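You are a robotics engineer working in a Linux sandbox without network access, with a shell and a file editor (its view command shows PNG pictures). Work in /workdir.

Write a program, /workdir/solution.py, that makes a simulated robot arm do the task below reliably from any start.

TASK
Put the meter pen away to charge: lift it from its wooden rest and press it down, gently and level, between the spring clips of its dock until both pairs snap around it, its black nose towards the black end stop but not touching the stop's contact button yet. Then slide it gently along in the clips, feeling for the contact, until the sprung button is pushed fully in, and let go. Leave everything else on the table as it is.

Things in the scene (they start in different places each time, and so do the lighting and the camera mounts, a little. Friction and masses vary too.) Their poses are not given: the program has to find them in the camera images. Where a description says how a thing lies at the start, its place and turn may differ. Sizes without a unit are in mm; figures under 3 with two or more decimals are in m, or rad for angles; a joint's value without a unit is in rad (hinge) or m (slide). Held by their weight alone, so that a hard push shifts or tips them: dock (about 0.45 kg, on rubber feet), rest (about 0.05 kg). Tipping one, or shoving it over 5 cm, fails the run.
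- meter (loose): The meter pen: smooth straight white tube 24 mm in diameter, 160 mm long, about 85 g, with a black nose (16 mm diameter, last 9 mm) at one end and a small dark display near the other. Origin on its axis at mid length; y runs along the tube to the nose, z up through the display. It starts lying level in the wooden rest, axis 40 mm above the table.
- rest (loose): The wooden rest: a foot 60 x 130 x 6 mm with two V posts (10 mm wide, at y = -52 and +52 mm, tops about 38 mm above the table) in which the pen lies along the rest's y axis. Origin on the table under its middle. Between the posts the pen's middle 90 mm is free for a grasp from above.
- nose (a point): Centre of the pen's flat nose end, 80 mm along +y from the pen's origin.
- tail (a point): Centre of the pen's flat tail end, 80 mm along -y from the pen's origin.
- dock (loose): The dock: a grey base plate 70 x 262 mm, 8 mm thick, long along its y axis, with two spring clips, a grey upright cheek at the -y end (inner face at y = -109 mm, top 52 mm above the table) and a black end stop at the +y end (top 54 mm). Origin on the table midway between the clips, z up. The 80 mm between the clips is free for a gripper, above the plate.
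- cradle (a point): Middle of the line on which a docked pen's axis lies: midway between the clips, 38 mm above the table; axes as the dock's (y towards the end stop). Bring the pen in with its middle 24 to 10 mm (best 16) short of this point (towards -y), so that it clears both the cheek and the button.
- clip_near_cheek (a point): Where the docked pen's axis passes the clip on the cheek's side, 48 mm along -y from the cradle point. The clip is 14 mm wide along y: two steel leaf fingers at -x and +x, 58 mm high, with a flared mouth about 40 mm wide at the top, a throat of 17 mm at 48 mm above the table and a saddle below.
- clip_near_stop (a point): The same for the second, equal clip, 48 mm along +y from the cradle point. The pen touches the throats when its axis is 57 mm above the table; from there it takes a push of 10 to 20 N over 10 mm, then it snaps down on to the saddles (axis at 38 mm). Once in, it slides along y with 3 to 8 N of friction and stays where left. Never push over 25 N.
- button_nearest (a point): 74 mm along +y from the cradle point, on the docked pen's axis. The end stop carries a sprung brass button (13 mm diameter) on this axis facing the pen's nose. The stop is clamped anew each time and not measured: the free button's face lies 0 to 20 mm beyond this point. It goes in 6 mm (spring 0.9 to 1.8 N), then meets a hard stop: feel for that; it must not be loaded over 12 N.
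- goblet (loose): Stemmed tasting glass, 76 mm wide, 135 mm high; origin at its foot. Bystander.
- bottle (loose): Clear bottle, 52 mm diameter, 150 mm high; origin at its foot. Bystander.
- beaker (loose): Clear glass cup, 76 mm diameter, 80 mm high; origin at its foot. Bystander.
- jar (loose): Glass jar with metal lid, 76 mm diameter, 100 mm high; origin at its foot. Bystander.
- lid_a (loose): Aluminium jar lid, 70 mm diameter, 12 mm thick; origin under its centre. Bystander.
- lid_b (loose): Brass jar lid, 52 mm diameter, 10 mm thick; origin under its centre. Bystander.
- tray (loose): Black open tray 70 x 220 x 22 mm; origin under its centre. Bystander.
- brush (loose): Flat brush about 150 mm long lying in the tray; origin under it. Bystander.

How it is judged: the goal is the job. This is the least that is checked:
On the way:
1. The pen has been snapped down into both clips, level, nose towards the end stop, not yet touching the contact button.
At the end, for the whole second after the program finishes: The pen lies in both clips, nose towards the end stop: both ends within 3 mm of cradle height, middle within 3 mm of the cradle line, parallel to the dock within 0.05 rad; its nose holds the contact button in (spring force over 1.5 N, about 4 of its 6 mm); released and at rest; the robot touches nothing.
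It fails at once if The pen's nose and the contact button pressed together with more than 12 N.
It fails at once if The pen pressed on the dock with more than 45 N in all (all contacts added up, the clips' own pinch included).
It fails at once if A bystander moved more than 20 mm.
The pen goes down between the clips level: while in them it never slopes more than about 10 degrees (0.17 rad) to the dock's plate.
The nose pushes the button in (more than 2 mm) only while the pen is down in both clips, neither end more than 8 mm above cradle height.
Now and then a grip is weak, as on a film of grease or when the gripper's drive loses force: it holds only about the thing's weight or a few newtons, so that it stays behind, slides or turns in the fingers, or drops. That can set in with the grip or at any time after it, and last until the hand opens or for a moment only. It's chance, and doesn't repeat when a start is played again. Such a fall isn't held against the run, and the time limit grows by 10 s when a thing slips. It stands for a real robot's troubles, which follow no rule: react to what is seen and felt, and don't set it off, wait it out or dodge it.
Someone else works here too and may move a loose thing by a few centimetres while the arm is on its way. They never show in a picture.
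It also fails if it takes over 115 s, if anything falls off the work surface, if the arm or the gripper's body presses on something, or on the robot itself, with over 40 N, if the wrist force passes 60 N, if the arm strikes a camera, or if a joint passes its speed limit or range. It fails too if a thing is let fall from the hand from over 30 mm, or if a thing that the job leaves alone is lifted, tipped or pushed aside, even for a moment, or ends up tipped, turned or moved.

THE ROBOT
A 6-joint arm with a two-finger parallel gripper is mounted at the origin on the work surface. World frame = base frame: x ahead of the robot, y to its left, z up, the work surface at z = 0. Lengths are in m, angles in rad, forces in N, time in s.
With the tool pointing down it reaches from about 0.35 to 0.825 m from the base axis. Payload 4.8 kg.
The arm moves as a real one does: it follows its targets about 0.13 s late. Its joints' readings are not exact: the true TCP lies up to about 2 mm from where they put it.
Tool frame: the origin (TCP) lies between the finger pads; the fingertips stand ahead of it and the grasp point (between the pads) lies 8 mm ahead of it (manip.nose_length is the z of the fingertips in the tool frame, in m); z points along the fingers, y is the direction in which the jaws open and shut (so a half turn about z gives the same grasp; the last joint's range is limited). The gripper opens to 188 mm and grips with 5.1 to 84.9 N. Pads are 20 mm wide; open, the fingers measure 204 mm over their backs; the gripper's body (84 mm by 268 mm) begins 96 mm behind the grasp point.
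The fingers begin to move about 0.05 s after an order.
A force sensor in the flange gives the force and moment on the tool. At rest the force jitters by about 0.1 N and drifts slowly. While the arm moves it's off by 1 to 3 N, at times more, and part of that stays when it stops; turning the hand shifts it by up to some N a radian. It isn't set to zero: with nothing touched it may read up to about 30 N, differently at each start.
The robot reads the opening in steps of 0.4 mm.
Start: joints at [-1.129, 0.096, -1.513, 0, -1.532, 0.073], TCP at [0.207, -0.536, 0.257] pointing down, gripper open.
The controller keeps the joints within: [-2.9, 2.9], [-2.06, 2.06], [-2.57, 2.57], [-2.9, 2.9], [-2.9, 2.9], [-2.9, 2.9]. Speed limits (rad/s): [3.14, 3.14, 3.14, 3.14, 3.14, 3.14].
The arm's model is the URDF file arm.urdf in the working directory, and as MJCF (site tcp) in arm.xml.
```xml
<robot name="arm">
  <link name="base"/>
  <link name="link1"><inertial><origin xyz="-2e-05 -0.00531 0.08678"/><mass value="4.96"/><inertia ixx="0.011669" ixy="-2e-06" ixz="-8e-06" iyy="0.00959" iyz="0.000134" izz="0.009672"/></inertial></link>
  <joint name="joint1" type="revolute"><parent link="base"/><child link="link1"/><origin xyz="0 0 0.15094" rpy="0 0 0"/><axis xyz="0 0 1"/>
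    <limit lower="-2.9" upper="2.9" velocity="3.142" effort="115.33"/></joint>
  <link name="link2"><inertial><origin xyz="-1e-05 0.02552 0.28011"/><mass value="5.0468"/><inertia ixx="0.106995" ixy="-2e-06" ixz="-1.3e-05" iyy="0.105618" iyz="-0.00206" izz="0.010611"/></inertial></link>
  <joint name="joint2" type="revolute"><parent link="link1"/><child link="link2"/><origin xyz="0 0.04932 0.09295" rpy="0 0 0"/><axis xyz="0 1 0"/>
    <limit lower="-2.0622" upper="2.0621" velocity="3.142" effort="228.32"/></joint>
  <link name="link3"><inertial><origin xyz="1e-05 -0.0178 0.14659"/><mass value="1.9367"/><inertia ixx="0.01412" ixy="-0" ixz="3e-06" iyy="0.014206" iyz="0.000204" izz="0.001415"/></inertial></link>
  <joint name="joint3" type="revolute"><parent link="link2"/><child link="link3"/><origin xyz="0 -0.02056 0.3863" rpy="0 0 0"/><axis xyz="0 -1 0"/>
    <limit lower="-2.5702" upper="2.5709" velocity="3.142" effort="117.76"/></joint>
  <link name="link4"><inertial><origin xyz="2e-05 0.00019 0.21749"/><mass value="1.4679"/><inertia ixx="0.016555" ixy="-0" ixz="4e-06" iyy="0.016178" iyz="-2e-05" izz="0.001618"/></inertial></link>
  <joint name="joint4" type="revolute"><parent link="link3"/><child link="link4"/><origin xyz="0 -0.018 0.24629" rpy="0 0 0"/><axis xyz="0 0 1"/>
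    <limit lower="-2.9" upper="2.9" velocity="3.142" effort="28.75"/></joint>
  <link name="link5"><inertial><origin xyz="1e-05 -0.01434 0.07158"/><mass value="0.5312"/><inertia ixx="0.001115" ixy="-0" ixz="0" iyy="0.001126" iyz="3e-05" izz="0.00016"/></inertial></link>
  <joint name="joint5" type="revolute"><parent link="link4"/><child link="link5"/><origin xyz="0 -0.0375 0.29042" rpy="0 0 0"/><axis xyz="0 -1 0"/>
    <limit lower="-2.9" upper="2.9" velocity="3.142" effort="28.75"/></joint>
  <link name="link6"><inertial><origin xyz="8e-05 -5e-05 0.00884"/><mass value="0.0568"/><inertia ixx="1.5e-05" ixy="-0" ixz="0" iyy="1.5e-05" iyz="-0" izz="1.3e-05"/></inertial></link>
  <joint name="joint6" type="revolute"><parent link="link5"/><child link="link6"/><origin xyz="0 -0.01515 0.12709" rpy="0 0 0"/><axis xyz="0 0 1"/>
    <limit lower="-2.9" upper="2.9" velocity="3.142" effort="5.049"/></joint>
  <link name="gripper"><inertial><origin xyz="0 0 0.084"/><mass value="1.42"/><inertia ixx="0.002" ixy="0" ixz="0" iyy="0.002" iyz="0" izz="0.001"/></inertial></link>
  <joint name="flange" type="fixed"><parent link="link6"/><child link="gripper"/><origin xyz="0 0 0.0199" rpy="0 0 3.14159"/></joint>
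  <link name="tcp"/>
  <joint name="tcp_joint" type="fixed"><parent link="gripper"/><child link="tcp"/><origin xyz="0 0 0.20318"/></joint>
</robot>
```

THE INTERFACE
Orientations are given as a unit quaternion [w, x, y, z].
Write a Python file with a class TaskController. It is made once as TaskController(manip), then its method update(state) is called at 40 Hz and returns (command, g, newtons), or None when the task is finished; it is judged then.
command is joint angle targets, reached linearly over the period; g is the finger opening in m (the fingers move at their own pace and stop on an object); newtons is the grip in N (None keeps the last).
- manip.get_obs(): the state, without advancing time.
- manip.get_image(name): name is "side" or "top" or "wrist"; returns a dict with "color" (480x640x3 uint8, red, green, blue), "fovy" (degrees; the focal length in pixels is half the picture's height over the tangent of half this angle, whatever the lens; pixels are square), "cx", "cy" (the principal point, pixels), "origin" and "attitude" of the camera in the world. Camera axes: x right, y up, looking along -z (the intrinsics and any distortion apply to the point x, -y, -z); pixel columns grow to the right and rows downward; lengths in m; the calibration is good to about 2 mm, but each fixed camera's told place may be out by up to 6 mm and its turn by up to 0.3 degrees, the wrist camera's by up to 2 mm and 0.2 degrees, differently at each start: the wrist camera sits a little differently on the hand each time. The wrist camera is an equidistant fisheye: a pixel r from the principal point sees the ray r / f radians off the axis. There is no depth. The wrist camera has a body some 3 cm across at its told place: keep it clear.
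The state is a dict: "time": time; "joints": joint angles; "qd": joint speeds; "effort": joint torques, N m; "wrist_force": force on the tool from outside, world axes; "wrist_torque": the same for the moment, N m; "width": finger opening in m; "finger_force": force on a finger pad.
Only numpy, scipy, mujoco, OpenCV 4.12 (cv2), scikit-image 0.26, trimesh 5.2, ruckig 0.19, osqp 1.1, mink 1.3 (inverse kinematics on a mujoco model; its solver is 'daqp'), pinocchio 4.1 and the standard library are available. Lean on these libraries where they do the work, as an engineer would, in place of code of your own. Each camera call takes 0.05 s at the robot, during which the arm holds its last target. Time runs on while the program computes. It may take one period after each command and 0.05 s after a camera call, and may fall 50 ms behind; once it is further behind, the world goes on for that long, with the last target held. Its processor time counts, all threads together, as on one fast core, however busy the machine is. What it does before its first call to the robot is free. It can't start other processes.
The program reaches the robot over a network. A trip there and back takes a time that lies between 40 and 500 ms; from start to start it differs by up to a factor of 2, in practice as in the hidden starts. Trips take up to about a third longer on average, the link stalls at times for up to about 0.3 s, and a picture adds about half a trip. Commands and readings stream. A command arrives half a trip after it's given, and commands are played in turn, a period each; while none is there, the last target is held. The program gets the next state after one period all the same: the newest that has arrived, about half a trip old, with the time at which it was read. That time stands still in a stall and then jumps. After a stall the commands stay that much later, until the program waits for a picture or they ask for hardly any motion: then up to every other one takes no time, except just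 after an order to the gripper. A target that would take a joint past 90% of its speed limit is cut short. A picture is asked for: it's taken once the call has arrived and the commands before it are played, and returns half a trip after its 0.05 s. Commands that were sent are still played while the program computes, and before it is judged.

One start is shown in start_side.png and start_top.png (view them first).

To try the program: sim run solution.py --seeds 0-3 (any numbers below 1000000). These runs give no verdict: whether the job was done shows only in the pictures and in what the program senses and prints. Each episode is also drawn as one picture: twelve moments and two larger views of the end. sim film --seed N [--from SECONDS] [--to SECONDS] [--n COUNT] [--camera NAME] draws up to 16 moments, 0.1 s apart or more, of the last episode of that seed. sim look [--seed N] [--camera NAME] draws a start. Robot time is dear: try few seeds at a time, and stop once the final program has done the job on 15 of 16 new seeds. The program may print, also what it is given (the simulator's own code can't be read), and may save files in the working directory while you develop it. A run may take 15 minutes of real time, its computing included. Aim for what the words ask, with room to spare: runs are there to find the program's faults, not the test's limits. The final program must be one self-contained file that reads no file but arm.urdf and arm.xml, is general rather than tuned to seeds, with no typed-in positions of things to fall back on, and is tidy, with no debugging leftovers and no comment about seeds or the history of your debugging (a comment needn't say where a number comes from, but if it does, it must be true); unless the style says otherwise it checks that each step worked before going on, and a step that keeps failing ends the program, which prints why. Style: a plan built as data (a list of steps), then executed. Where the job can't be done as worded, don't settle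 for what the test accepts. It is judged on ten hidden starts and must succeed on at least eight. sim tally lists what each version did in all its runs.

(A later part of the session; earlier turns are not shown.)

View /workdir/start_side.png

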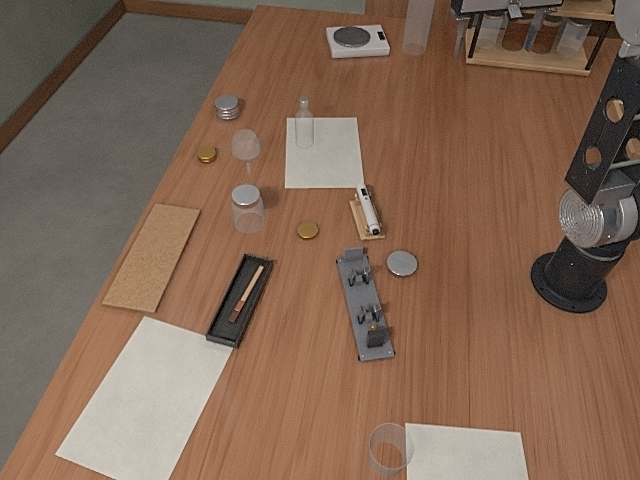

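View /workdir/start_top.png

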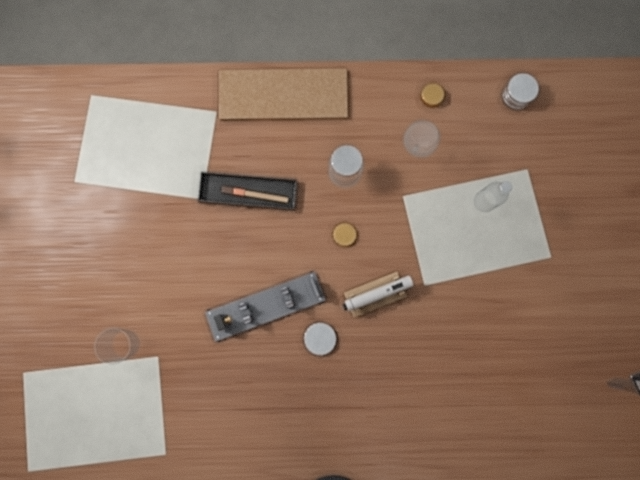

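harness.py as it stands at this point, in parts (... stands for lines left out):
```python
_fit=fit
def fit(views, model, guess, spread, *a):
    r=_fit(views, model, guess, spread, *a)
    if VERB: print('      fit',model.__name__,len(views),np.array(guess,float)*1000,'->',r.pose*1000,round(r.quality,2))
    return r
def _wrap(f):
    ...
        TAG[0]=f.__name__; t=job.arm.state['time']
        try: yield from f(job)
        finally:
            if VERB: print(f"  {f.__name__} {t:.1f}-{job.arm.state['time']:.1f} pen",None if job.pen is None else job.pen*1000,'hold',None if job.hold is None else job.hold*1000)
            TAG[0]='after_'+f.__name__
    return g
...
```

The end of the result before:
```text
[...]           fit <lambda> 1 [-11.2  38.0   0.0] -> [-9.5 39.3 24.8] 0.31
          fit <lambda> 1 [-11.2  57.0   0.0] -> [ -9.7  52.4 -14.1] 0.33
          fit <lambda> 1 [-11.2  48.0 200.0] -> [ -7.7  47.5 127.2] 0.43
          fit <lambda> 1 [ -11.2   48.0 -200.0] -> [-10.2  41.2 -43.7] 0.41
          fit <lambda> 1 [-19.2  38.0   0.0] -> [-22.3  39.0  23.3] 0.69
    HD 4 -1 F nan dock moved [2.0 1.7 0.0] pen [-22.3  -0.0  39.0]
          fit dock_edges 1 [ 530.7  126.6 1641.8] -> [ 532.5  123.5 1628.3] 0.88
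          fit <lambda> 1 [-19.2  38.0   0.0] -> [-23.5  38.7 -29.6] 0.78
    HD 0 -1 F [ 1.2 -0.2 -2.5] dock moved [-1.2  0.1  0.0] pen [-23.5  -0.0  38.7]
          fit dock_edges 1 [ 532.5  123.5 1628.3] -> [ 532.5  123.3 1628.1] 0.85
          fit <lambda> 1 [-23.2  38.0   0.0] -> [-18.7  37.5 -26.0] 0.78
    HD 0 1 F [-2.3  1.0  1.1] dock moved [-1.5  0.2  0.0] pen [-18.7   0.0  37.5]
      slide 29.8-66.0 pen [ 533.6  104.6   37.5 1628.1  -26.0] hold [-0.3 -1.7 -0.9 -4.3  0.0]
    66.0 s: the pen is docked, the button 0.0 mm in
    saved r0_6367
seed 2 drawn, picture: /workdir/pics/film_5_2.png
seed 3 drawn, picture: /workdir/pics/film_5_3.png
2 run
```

```bash
cd /workdir; cat > lg.py <<'E'
import pickle,numpy as np,sys,cv2
from solution import frame
rows=[]
for f in sys.argv[1:]:
    d=pickle.load(open(f'data/{f}.pkl','rb'));L=[l for l in d['log'] if l['tag'] in('press','seat','slide','release')]
    dk=L[0]['dock'];F=frame(dk[2]);o=np.array([*dk[:2],0]);t=np.array([l['time'] for l in L]);W=1800;H=420
    im=np.full((H,W,3),255,np.uint8);X=lambda a:40+(a-t[0])/(t[-1]-t[0])*(W-50);Y=lambda v:H*.68-v*12
    for v in range(-10,25,5): cv2.line(im,(40,int(Y(v))),(W,int(Y(v))),(210,)*3);cv2.putText(im,str(v),(5,int(Y(v))+4),0,.45,(0,0,0))
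    for s in range(int(t[0])+1,int(t[-1])+1): cv2.line(im,(int(X(s)),0),(int(X(s)),H),(235,)*3);cv2.putText(im,str(s),(int(X(s))-8,H-4),0,.4,(0,0,0))
    f3=np.array([F@l['F'] for l in L]);h=np.array([F@(l['hand'][:3]-o)*1000 for l in L]);c=np.array([F@(l['cmd'][:3]-o)*1000 for l in L])
    def pl(v,col,w=1): cv2.polylines(im,[np.c_[X(t),Y(v)].astype(np.int32)],False,col,w,cv2.LINE_AA)
    pl(-f3[:,0],(0,0,255),2);pl(f3[:,1],(0,160,0),2);pl(f3[:,2],(255,0,0),2)
    pl(h[:,2]-45,(255,160,60));pl(c[:,2]-45,(255,220,160));pl(h[:,0]/2+5,(120,60,255));pl(c[:,0]/2+5,(200,180,255));pl(h[:,1],(0,220,160));pl(c[:,1],(150,150,150))
    cv2.putText(im,f+' thick: F resist(red) left(green) up(blue); thin: along/2+5, left, z-45 (pale=cmd)',(300,14),0,.5,(0,0,0));rows.append(im)
cv2.imwrite('m.png',np.vstack(rows))
E
python lg.py r1_6366 r0_6367; cat > t2.py <<'E'
from dbg import *
ims=[]
for f,g in(('r1_6366',0),('r0_6367',0)):
    d,V,A=load(f'data/{f}.pkl')
    for v in V:
        if v.tag in('lift','seat'):
            if v.tag=='seat':
                dk=spot_dock(v,v.p['dock']);im=draw(v,dock_edges,dk);im=draw(v,pen_edges,docked_pen(dk,-.016,.038),im=im)
            else: im=draw(v,pen_edges,held_pen(v.hand,np.array([-.0002,-.0017,-.001,-.002,0])))
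            ims.append(im[:760,480:930])
cv2.imwrite('m2.png',np.hstack(ims))
E
python t2.py
```

View /workdir/m.png

View /workdir/m2.png

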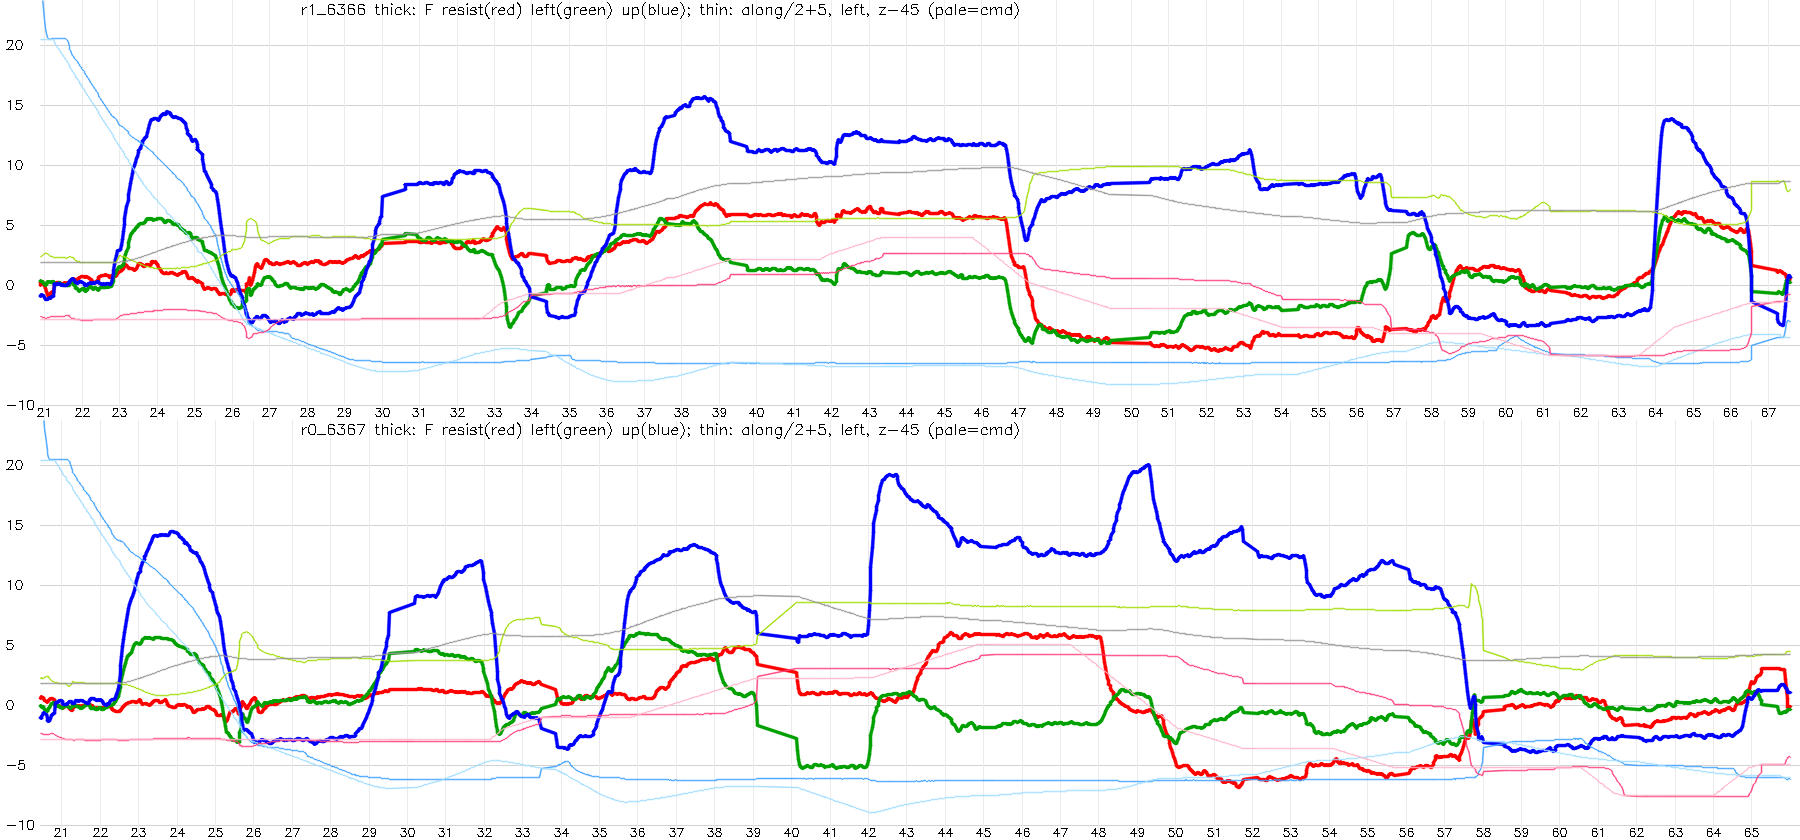

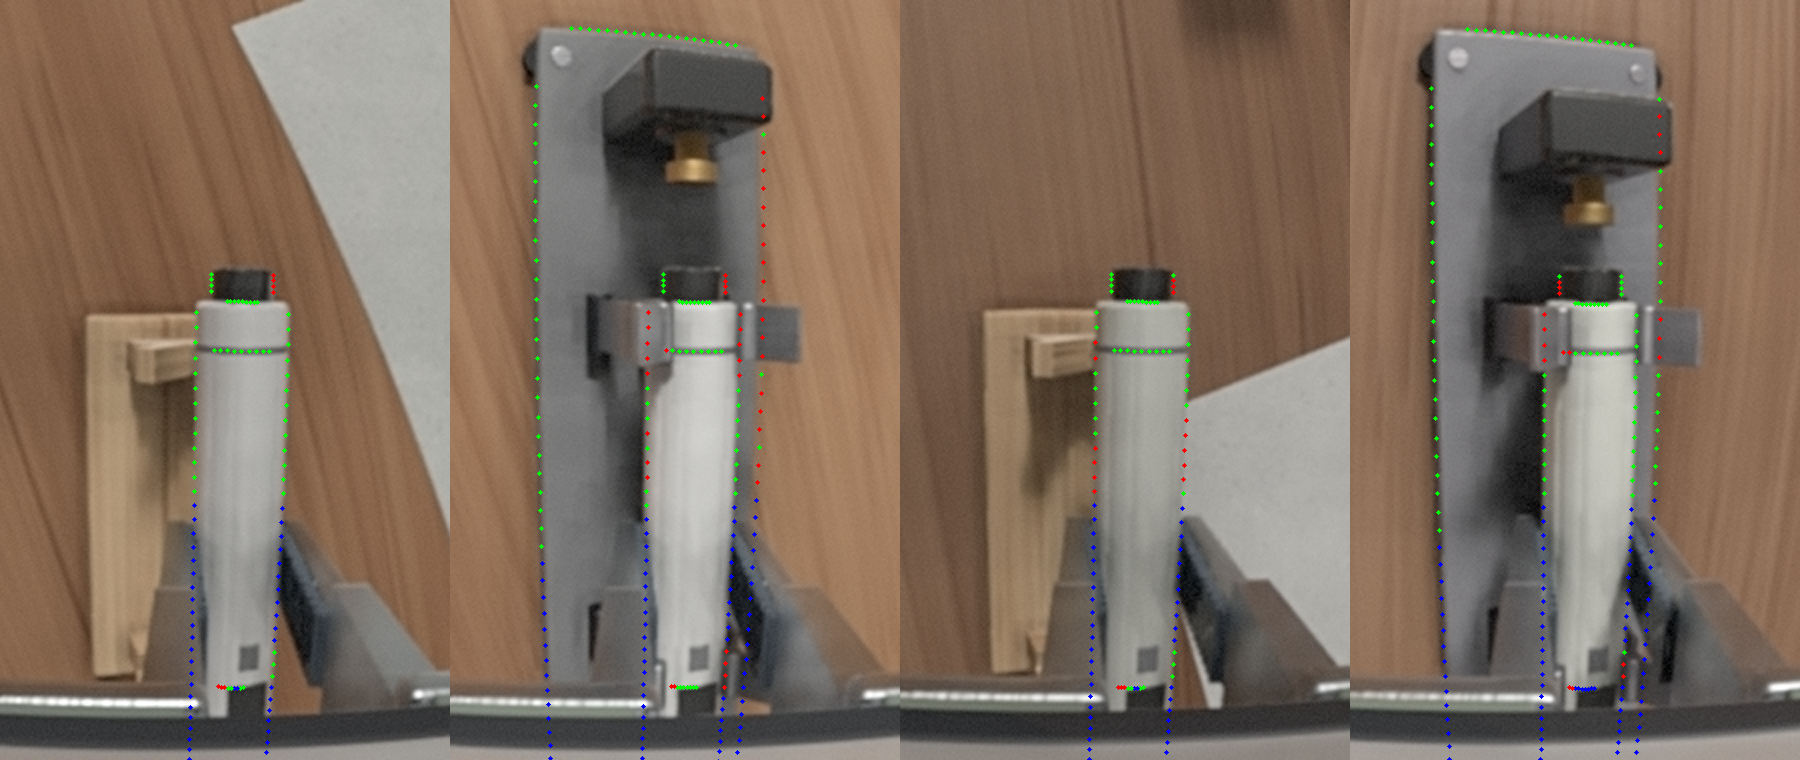

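```bash
cd /workdir; python - <<'E'
s=open('solution.py').read()
def rep(a,b):
    global s
    assert s.count(a)==1,(s.count(a),a); s=s.replace(a,b)
def between(a,b,new):
    global s
    i=s.index(a); j=s.index(b,i); s=s[:i]+new+s[j:]
rep("HOLD_DOWN = 8.0             # keeps the dock from being dragged along\n","HOLD_DOWN = 12.0            # while sliding; without it the pen drags the dock along\nFINGER_ROOM = 29 * MM       # how far from the cradle point the fingers still clear the clips\n")
rep("BUTTON_NEAREST, BUTTON_FARTHEST, BUTTON_TRAVEL = 74 * MM, 94 * MM, 6 * MM\n","BUTTON_NEAREST, BUTTON_FARTHEST, BUTTON_TRAVEL = 74 * MM, 94 * MM, 6 * MM\nBUTTON_SPRING = 1.8\n")
rep("""    def arc(at, radius, span):
        angle = np.linspace(-span, span, 9)
""","""    def arc(at, radius, span, centre=0.0):
        angle = centre + np.linspace(-span, span, 9)
""")
rep("arc(DISPLAY, PEN_RADIUS, 0.3), -along","arc(DISPLAY, PEN_RADIUS, 0.25, np.arcsin(side[2])), -along")
rep('Fit = namedtuple("Fit", "pose quality")','Fit = namedtuple("Fit", "pose quality rank")')
rep('''    """Pull a model on to the pictures' edges. Quality: the share of its sides or marks found, whichever is less."""''',
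'''    """Pull a model on to the pictures' edges, held loosely to the guess by `spread`.

    Of the shares of its sides and of its marks that were found, quality is the lesser and rank the mean.
    """''')
rep("(np.abs(errors(pose)) < 1.5)","(np.abs(errors(pose)) < 1.8)")
rep("reaches=(8, 5, 3, 2)","reaches=(8, 5, 3)")
rep("    return Fit(pose, min(matched[part].sum() / max(seen[part].sum(), 12) for part in (mark, ~mark)))","    shares = [matched[part].sum() / max(seen[part].sum(), 12) for part in (mark, ~mark)]\n    return Fit(pose, min(shares), np.mean(shares))")
rep("    return max(fits, key=lambda one: one.quality)","    return max(fits, key=lambda one: one.rank)")
rep("""    found = best_fit([view], pen_edges, [*search_pen(view, guess, radius, guess[2]), guess], [0.02, 0.02, 0.02, 0.1, 0.1])
""","""    heights = sorted((PEN_RADIUS, REST_HEIGHT, MOUTH_HEIGHT), key=lambda z: abs(z - guess[2]))
    guesses = chain((pose for z in heights for pose in search_pen(view, guess, radius, z)), [guess])
    found = best_fit([view], pen_edges, guesses, [0.02, 0.02, 0.02, 0.1, 0.1])
""")
rep("from collections import Counter, deque, namedtuple\n","from collections import Counter, deque, namedtuple\nfrom itertools import chain\n")
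rep("found[:4]]","found[:3]]")
rep("(14, 8, 5, 3, 2)), key=lambda one: one.quality)","(14, 8, 5, 3)), key=lambda one: one.rank)")
between("def spot_button","# ------",'''def spot_button(view, dock):
    """Where along the dock the free button's face is. The camera looks past its lower rim."""
    along, left, _ = frame(dock[2])
    places = np.arange(BUTTON_NEAREST - 5 * MM, BUTTON_FARTHEST + 6 * MM, 0.1 * MM)
    axis = docked_pen(dock, 0, SEAT_HEIGHT - 3 * MM)[:3] + places[:, None, None] * along
    pixel = view.project(axis + np.outer(np.arange(-4, 3) * MM, left))
    brass = (view.sample(view.warm, pixel) * view.sample(view.light, pixel)).mean(axis=1)
    brass -= brass[:15].mean()
    require(brass.max() > 0.06, "the button is not to be seen")
    return places[np.argmax(brass > 0.4 * brass.max())]


''')
rep("""    def tare(self):""","""    @property
    def gripping_firmly(self):
        return self.holding and self.state["finger_force"] > 0.5 * GRIP

    def tare(self):""")
rep("""        self.picked_at = None       # where the pen lay when it was last grasped
""","""        self.lifted_from = None     # where the pen lay, for as long as it is in the air
""")
rep("        self.friction = None        # of the pen sliding in the clips","        self.friction = 8.0         # of the pen sliding in the clips: the most it can be, until it is felt")
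between("    def on_clips","    def button_depth",'''    def on_clips(self):
        heights = self.heights_at_clips()
        return heights is not None and SEAT_HEIGHT - 9 * MM < heights.min() and heights.max() < MOUTH_HEIGHT + 8 * MM

    def seated(self):
        return self.on_clips() and self.heights_at_clips().max() < SEAT_HEIGHT + 8 * MM

    def placed(self):
        """The pen is caught by a clip, or lies in their mouths clear of both cheek and button."""
        return self.on_clips() and (self.heights_at_clips().min() < SEAT_HEIGHT + 8 * MM
                                    or abs(in_dock_frame(self.dock, self.pen[:3])[0] - ENTRY) < 7 * MM)

    def in_hand(self):
        return self.arm.holding

    def held_for_sliding(self):
        """The camera is over the nose, and the fingers will stay clear of the clip ahead."""
        farthest = BUTTON_FARTHEST + BUTTON_TRAVEL - PEN_HALF
        return np.cos(self.hold[3]) > 0 and farthest - self.hold[0] < FINGER_ROOM

''')
between("        found = fit([view], model, self.hold, [2 * MM","        require(found.quality > GOOD_FIT, \"the pen has turned",'''        found = fit([view], model, self.hold, [2 * MM, 1 * MM, 0.2 * MM, 0.005, 0.002], (4, 3))
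        if found.quality < 0.75:
            slips = [[shift * MM, 0, 0, 0, slope] for slope in (0, 0.2, -0.2) for shift in (0, 8, -8, 18, -18)]
            slipped = best_fit([view], model, self.hold + slips, [20 * MM, 0.3 * MM, 6 * MM, 0.003, 0.1])
            if slipped.rank > found.rank + 0.08:
                print("the pen has shifted in the fingers")
                found = slipped
''')
rep("for shift in (0, -8, 8, -18)\n","for shift in (0, -7, 7, -14, -21)\n")
rep("guesses, [0.02, 0.01, 0.05], 0.65)","guesses, [0.02, 0.01, 0.05], 0.7)")
between("    def bear_on_dock","    def touch_down",'''    def bear_on_dock(self, forward):
        """One period of creeping along the dock, holding it down and giving way to any sideways force."""
        along, left, _ = frame(self.dock[2])
        force = self.arm.force
        give = np.clip(0.3 * MM * (force @ left), -1.5 * MM, 1.5 * MM)
        down = np.clip(0.12 * MM * (self.hold_down - force[2]), -1.0 * MM, 1.0 * MM)
        return self.arm.creep(forward * along + give * left - down * UP)

    def push_home(self, distance):
        """Slide until the hard stop, expected this far ahead, is felt, or the hand has gone past that place."""
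        arm = self.arm
        along = frame(self.dock[2])[0]
        start = arm.hand[:3].copy()
        sliding = deque(maxlen=30)
        for _ in range(round(25 / PERIOD)):
            gone, resistance = (arm.hand[:3] - start) @ along, -arm.force @ along
            to_go = distance - gone
            require(arm.hand[2] > start[2] - 3 * MM, "the fingers slide down the pen")
            if gone > 1.5 * MM and to_go > BUTTON_TRAVEL + 0.5 * MM:
                sliding.append(resistance)
                self.friction = np.median(sliding)
            load = resistance - self.friction
            if load > (BUTTON_SPRING + 1.7 if to_go < 2 * MM else 6) or to_go < -1 * MM:
                return
            speed = np.interp(to_go, [2 * MM, 10 * MM], [1.5 * MM, 4 * MM])
            yield from self.bear_on_dock(speed * np.clip(4 * (arm.force[2] / self.hold_down - 0.55), 0, 1))
        raise StepFailed("the pen does not slide")

''')
between("        if arm.holding and arm.hand[2] > max(MOUTH","        if arm.opening == 0:",'''        if arm.holding and self.lifted_from is not None:
            goal = hand_for(self.lifted_from, np.r_[self.hold[:4], np.clip(self.hold[4], -0.3, 0.3)])
            if np.linalg.norm(goal[:2] - arm.target[:2]) > 30 * MM:
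                yield from arm.rise(TRAVEL_HEIGHT)
            yield from arm.move(np.r_[goal[:2], arm.target[2], goal[3:]])
            yield from arm.settle()
            arm.tare()
            if not (yield from arm.rise(goal[2] + 10 * MM, 25 * MM, lambda: arm.force[2] > 3)):
                yield from self.touch_down(goal[2] - 5 * MM, 5 * MM)
            self.pen = self.lifted_from
        self.lifted_from = None
''')
rep('''    def back_off(self):
        """After a failed step: leave the pen on something, and bring the empty hand up."""''','''    def back_off(self):
        """Leave the pen on something, and bring the empty hand up."""''')
rep("""        yield from arm.set_fingers(0)
        require(arm.holding, "the fingers did not close on the pen")
        require(arm.state["finger_force"] > 0.5 * GRIP, "the grip is weak")
""","""        else:
            arm.tare()
        yield from arm.set_fingers(0)
        require(arm.holding, "the fingers did not close on the pen")
        require(arm.gripping_firmly, "the grip is weak")
""")
rep("        self.picked_at = self.pen.copy()\n","")
rep("""        yield from arm.rise(arm.target[2] + 22 * MM, 0.05)
""","""        self.lifted_from = self.pen.copy()
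        yield from arm.rise(arm.target[2] + 20 * MM, 0.05)
""")
rep("""        require(self.hold[2] > -9 * MM, "the pen is sliding out of the fingers")
""","""        require(arm.gripping_firmly, "the grip is weak")
        require(self.pen[2] > self.lifted_from[2] + 16 * MM, "the pen is sliding out of the fingers")
""")
rep("[0]) < 28 * MM,","[0]) < FINGER_ROOM,")
rep("""                self.pen = docked_pen(self.dock, ENTRY, MOUTH_HEIGHT)
                return""","""                yield from arm.settle()
                arm.tare()
                self.pen, self.lifted_from = docked_pen(self.dock, ENTRY, MOUTH_HEIGHT), None
                return""")
between("    def press(self)","    def release(self)",'''    def press(self):
        """Push down through the throats, until the force has peaked and fallen as the clips snap shut."""
        arm = self.arm
        seat = arm.hand[2] - (held_pen(arm.hand, self.hold)[2] - SEAT_HEIGHT)
        peak = 0.0
        for _ in range(round(14 / PERIOD)):
            push = arm.force[2]
            if peak <= 3 < push and arm.hand[2] > seat + 13 * MM:
                seat = arm.hand[2] - (MOUTH_HEIGHT - SEAT_HEIGHT)
            peak = max(peak, push)
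            if peak > 7 and push < 0.3 * peak:
                break
            require(arm.holding, "the pen has left the fingers")
            require(push < 23, "the pen does not go in")
            require(arm.hand[2] > seat + (7 * MM if peak <= 7 else -5 * MM), "no snap: the pen slides in the fingers")
            speed = np.clip(0.4 * MM * (22.5 - push), 0, 5 * MM if arm.target[2] > seat + 3 * MM else 1.5 * MM)
            yield from arm.creep(-speed * UP)
        else:
            raise StepFailed("the pen does not go in")
        while arm.target[2] > seat + 1.5 * MM and arm.force[2] < 7:
            yield from arm.creep(-5 * MM * UP)

    def seat(self):
        """Bear down until the saddles carry the pen, and see that it lies level in both clips."""
        arm = self.arm
        lowest = arm.target[2] - 7 * MM
        while arm.force[2] < 0.6 * self.hold_down:
            require(arm.target[2] > lowest, "the saddles were not felt: the pen slides in the fingers")
            yield from self.bear_on_dock(0)
        view = arm.look()
        self.track_docked_pen(view)
        require(self.seated(), "the pen is not down in both clips")
        if self.button is None:
            self.button = spot_button(view, self.dock)

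    def slide(self):
        """Slide the pen up to the button's hard stop, and see that the button has gone in all the way."""
        arm = self.arm
        for _ in range(3):
            distance = BUTTON_TRAVEL - self.button_depth()
            require(in_dock_frame(self.dock, arm.hand[:3])[0] + distance < FINGER_ROOM, "the fingers have slipped along the pen")
            yield from self.push_home(distance)
            self.track_docked_pen(arm.look())
            require(self.seated(), "the pen has risen in the clips")
            if self.button_depth() > BUTTON_TRAVEL - 0.8 * MM:
                return
            self.hold_down = min(self.hold_down + 2, HOLD_DOWN + 4)
        raise StepFailed("the button does not go in all the way")

''')
rep("BUTTON_TRAVEL - 1 * MM, \"the button has come","BUTTON_TRAVEL - 1.3 * MM, \"the button has come")
between("    Step(Job.lift,","    Step(Job.slide",'''    Step(Job.lift, resume=Job.find_pen, skip=Job.placed),
    Step(Job.carry, resume=Job.find_pen, skip=Job.placed),
    Step(Job.align, resume=Job.find_pen, skip=Job.placed),
    Step(Job.press, resume=Job.find_pen, skip=Job.seated),
    # A grip that is no good for sliding is changed once the clips hold the pen.
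    Step(Job.back_off, resume=Job.find_pen, skip=Job.held_for_sliding),
    Step(Job.find_pen, resume=Job.survey, skip=Job.in_hand),
    Step(Job.grasp, resume=Job.find_pen, skip=Job.in_hand),
    Step(Job.seat, resume=Job.find_pen),
''')
open('solution.py','w').write(s)
h=open('harness.py').read()
h=h.replace("    if VERB: print('      fit'","    if VERB>1: print('      fit'").replace("'hold',None if job.hold is None else job.hold*1000)","'hold',None if job.hold is None else job.hold*1000,extra(job))")
h=h.replace("def _wrap","""def extra(j):
    if TAG[0] in('align','seat','slide','release') and j.dock is not None:
        return f"dock {j.dock*1000}"+(f" button {j.button*1000:.1f} depth {j.button_depth()*1000:.1f} fr {j.friction:.1f} F {frame(j.dock[2])@j.arm.force}" if j.button else '')
    return ''
def _wrap""")
open('harness.py','w').write(h)
E
./mk.sh test.py; sim run test.py --seeds 4,11,20 2>&1 | tee out.txt; python lg.py $(grep -o 'saved r.*' out.txt | cut -d' ' -f2)
```

View /workdir/m.png

```text
seed 4: ran (113.67 s, 6.39 s of it while the program computed)
  peaks (forces smoothed over 0.04 s; joint_speed as a share of its limit): {'wrist_N': 21.01, 'joint_speed': 0.39}
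  printed:
      survey 0.0-0.0 pen [ 588.8 -102.1   40.0 1981.1    0.1] hold None 
      find_pen 0.0-9.7 pen [ 594.6 -102.2   40.0 1983.4    0.0] hold None 
      grasp 9.7-15.7 pen [ 594.6 -102.7   40.0 1979.5    0.1] hold [-0.0 -1.5 -1.0  0.6  0.1] 
      lift 15.7-18.2 pen [ 595.8 -102.4   60.2 1979.4    0.5] hold [-0.0 -1.4 -1.1  0.1  0.4] 
      carry 18.2-21.4 pen [ 563.8  243.4   12.0 1256.3    0.0] hold [-0.0 -1.4 -1.1  0.1  0.4] 
      align 21.4-24.3 pen [ 572.7  241.2   57.0 1276.0    0.0] hold [-0.1 -1.2 -1.2 -0.2  0.6] dock [ 577.4  256.5 1276.0]
      press 24.3-29.6 pen [ 572.7  241.2   57.0 1276.0    0.0] hold [-0.1 -1.2 -1.2 -0.2  0.6] 
      seat 29.6-34.2 pen [ 573.7  240.2   35.7 1278.8  -18.5] hold [-0.1 -1.2 -1.2 -0.2  0.6] dock [ 578.4  255.9 1278.8] button 87.6 depth -24.0 fr 8.0 F [-3.2  3.3  8.1]
      slide 34.2-46.3 pen [ 573.7  240.2   35.7 1278.8  -18.5] hold [-0.1 -1.2 -1.2 -0.2  0.6] dock [ 578.7  256.2 1280.6] button 87.6 depth -24.3 fr 6.2 F [-10.2   0.7  13.6]
    46.3 s: slide failed: the pen is not to be seen in the clips
      find_pen 48.5-52.6 pen [ 580.9  269.9   38.0 1279.5    0.0] hold [-0.1 -1.2 -1.2 -0.2  0.6] 
      grasp 52.6-58.5 pen [ 581.2  269.1   38.0 1283.1    0.1] hold [-0.3 -1.1 -1.1 -5.5 -0.1] 
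      seat 58.5-60.1 pen [ 582.2  268.1   35.6 1279.8  -14.6] hold [-0.3 -1.1 -1.1 -5.5 -0.1] dock [ 578.6  256.1 1279.8] button 87.6 depth 4.9 fr 6.2 F [-0.3  4.4  8.2]
      slide 60.1-70.2 pen [ 582.2  268.2   35.4 1279.5  -16.2] hold [-0.3 -1.1 -1.1 -5.5 -0.1] dock [ 578.6  256.1 1279.5] button 87.6 depth 5.0 fr 6.2 F [-10.3   0.3  15.2]
    70.2 s: slide failed: the button does not go in all the way
      find_pen 72.0-76.2 pen [ 581.0  269.9   38.0 1280.7    0.0] hold [-0.3 -1.1 -1.1 -5.5 -0.1] 
      grasp 76.2-82.0 pen [ 581.1  269.1   38.0 1282.6    0.1] hold [-0.3 -1.1 -1.1 -5.5  0.1] 
      seat 82.0-84.0 pen [ 582.3  268.1   35.6 1279.9  -12.4] hold [-0.3 -1.1 -1.1 -5.5  0.1] dock [ 578.7  256.1 1279.9] button 87.6 depth 4.9 fr 6.2 F [-0.8  5.4 10.3]
      slide 84.0-93.8 pen [ 582.3  268.2   35.4 1280.8  -14.8] hold [-0.3 -1.1 -1.1 -5.5  0.1] dock [ 578.8  256.1 1280.8] button 87.6 depth 4.9 fr 6.2 F [-10.1   0.8  19.8]
    93.8 s: slide failed: the button does not go in all the way
      find_pen 95.5-99.6 pen [ 581.0  269.9   38.0 1283.0    0.0] hold [-0.3 -1.1 -1.1 -5.5  0.1] 
      grasp 99.6-105.6 pen [ 581.2  269.2   38.0 1283.9    0.1] hold [-0.0 -1.1 -1.0 -5.7  0.3] 
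    OUT OF TIME
    saved r3_9559
      seat 105.6-112.1 pen [ 581.2  269.2   38.0 1283.9    0.1] hold [-0.0 -1.1 -1.0 -5.7  0.3] dock [ 577.5  257.6 1277.8] button 87.6 depth 4.5 fr 6.2 F [-0.9  1.2  0.3]
seed 11: ran (87.43 s, 4.56 s of it while the program computed)
  peaks (forces smoothed over 0.04 s; joint_speed as a share of its limit): {'wrist_N': 21.36, 'joint_speed': 0.52}
  printed:
      survey 0.0-0.0 pen [ 412.6 -356.5   41.0 2095.9   -3.3] hold None 
      find_pen 0.0-6.0 pen [ 415.3 -356.4   40.0 2091.6    0.0] hold None 
      grasp 6.0-11.8 pen [ 415.1 -356.7   40.0 2091.1   -0.1] hold [   0.0   -2.3   -1.1 3146.3    0.0] 
      lift 11.8-14.3 pen [ 413.0 -357.7   59.6 2094.5   -0.8] hold [  -0.1   -2.3   -1.0 3145.1   -0.2] 
      carry 14.3-18.1 pen [ 480.1  212.6   12.0 1259.6    0.0] hold [  -0.1   -2.3   -1.0 3145.1   -0.2] 
      align 18.1-20.8 pen [ 484.3  211.8   57.0 1229.4    0.0] hold [   0.2   -2.2   -1.0 3143.0   -0.5] dock [ 489.6  226.9 1229.4]
      press 20.8-26.1 pen [ 484.3  211.8   57.0 1229.4    0.0] hold [   0.2   -2.2   -1.0 3143.0   -0.5] 
      back_off 26.1-27.7 pen [ 484.3  211.8   57.0 1229.4    0.0] hold [   0.2   -2.2   -1.0 3143.0   -0.5] 
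      find_pen 27.7-34.0 pen [ 487.9  208.3   38.0 1232.3    0.0] hold [   0.2   -2.2   -1.0 3143.0   -0.5] 
      grasp 34.0-39.9 pen [ 487.4  207.6   38.0 1236.3   -0.0] hold [-0.3 -2.9 -1.1 16.8 -0.0] 
      seat 39.9-41.2 pen [ 488.3  206.5   36.5 1231.8  -36.4] hold [-0.3 -2.9 -1.1 16.8 -0.0] dock [ 493.7  221.9 1231.8] button 77.7 depth -14.1 fr 8.0 F [-1.2  3.4  7.6]
      slide 41.2-59.2 pen [ 490.6  212.9   34.6 1232.8   -0.4] hold [-0.3 -2.9 -1.1 16.8 -0.0] dock [ 499.2  236.9 1228.1] button 77.7 depth -23.2 fr 7.8 F [-8.6 -0.2 13.8]
    59.2 s: slide failed: the pen is not to be seen in the clips
      find_pen 61.4-65.5 pen [ 499.5  241.9   38.0 1228.8    0.0] hold [-0.3 -2.9 -1.1 16.8 -0.0] 
      grasp 65.5-71.5 pen [ 499.0  241.2   38.0 1233.3    0.0] hold [-0.1 -2.1 -1.0 -3.6  0.3] 
      seat 71.5-73.2 pen [ 499.7  239.9   36.2 1227.3  -28.5] hold [-0.1 -2.1 -1.0 -3.6  0.3] dock [ 498.9  237.5 1227.3] button 77.7 depth 4.7 fr 7.8 F [-2.3  1.7  8.7]
      slide 73.2-82.8 pen [ 501.3  244.5   36.0 1226.8  -28.2] hold [-0.1 -2.1 -1.0 -3.6  0.3] dock [ 500.3  241.7 1226.8] button 77.7 depth 5.2 fr 7.8 F [-9.6  0.2 15.7]
      release 82.8-85.7 pen [ 500.0  245.6   38.1 1216.7  -34.2] hold [-0.1 -2.1 -1.0 -3.6  0.3] dock [ 499.0  242.9 1216.7] button 77.7 depth 5.1 fr 7.8 F [ 0.7 -0.2 -0.1]
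    85.7 s: the pen is docked, the button 5.1 mm in
    saved r2_9560
seed 20: ran (113.51 s, 6.43 s of it while the program computed)
  peaks (forces smoothed over 0.04 s; joint_speed as a share of its limit): {'wrist_N': 17.09, 'joint_speed': 0.36}; upsets: ['dock was moved 26 mm at 33.6 s']
  printed:
      survey 0.0-0.0 pen [ 572.7 -324.3   40.5 1710.9   -3.1] hold None 
      find_pen 0.0-7.6 pen [ 573.8 -319.0   40.0 1705.8    0.0] hold None 
      grasp 7.6-13.1 pen [ 573.7 -319.8   40.0 1701.2   -0.1] hold [ -0.0  -1.1  -1.0 -10.8  -0.0] 
      lift 13.1-14.5 pen [ 574.5 -319.6   60.3 1692.1    2.1] hold [ 0.0 -1.0 -0.9 -9.0 -0.4] 
    14.5 s: lift failed: the grip is weak
      find_pen 20.4-24.0 pen [ 574.8 -319.1   40.0 1711.8    0.0] hold [ 0.0 -1.0 -0.9 -9.0 -0.4] 
      grasp 24.0-29.7 pen [ 574.7 -319.9   40.0 1707.3   -0.1] hold [ -0.1  -1.1  -0.9 -11.4  -0.1] 
      lift 29.7-32.4 pen [ 574.6 -319.8   60.0 1697.8    2.1] hold [ 0.0 -1.0 -0.9 -9.6 -0.5] 
      carry 32.4-35.3 pen [ 464.1   46.4   12.0 1571.4    0.0] hold [ 0.0 -1.0 -0.9 -9.6 -0.5] 
      align 35.3-38.9 pen [ 446.8   65.7   57.0 1582.3    0.0] hold [-0.0 -1.4 -0.8 -8.1 -0.9] dock [ 446.6   81.7 1582.3]
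      press 38.9-46.0 pen [ 446.8   65.7   57.0 1582.3    0.0] hold [-0.0 -1.4 -0.8 -8.1 -0.9] 
      seat 46.0-53.0 pen [ 446.8   65.7   57.0 1582.3    0.0] hold [-0.0 -1.4 -0.8 -8.1 -0.9] dock [ 446.6   81.7 1582.3]
    53.0 s: seat failed: the saddles were not felt: the pen slides in the fingers
      find_pen 54.6-58.3 pen [ 445.3   65.8   38.0 1585.4    0.0] hold [-0.0 -1.4 -0.8 -8.1 -0.9] 
      grasp 58.3-63.9 pen [ 445.3   65.1   38.0 1587.7   -0.1] hold [-0.2 -2.3 -1.0 16.0 -0.1] 
      seat 63.9-65.3 pen [ 446.1   64.6   37.7 1585.7  -31.3] hold [-0.2 -2.3 -1.0 16.0 -0.1] dock [ 445.9   81.7 1585.7] button 82.7 depth -19.9 fr 8.0 F [0.5 4.1 8.3]
      slide 65.3-94.2 pen [ 445.6   94.0   35.7 1578.8    3.4] hold [-0.2 -2.3 -1.0 16.0 -0.1] dock [ 445.7  114.8 1578.3] button 82.7 depth -23.4 fr 8.9 F [-9.2  0.3 15.9]
    94.2 s: slide failed: the pen is not to be seen in the clips
      find_pen 96.6-100.5 pen [ 444.7  123.7   38.0 1577.7    0.0] hold [-0.2 -2.3 -1.0 16.0 -0.1] 
      grasp 100.5-106.1 pen [ 444.6  123.0   38.0 1582.1   -0.1] hold [-0.2 -1.5 -1.0 -1.8 -0.1] 
      seat 106.1-108.2 pen [ 445.2  122.2   37.5 1577.9  -32.0] hold [-0.2 -1.5 -1.0 -1.8 -0.1] dock [ 445.2  115.1 1577.9] button 82.7 depth 4.4 fr 8.9 F [ 0.2  1.5 10.1]
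    OUT OF TIME
    saved r4_9561
      slide 108.2-112.0 pen [ 445.2  122.2   37.5 1577.9  -32.0] hold [-0.2 -1.5 -1.0 -1.8 -0.1] dock [ 445.2  115.1 1577.9] button 82.7 depth 4.4 fr 8.9 F [-1.8  2.3 16.6]
seed 4 drawn, picture: /workdir/pics/film_8_4.png
seed 11 drawn, picture: /workdir/pics/film_8_11.png
seed 20 drawn, picture: /workdir/pics/film_8_20.png
3 run
```

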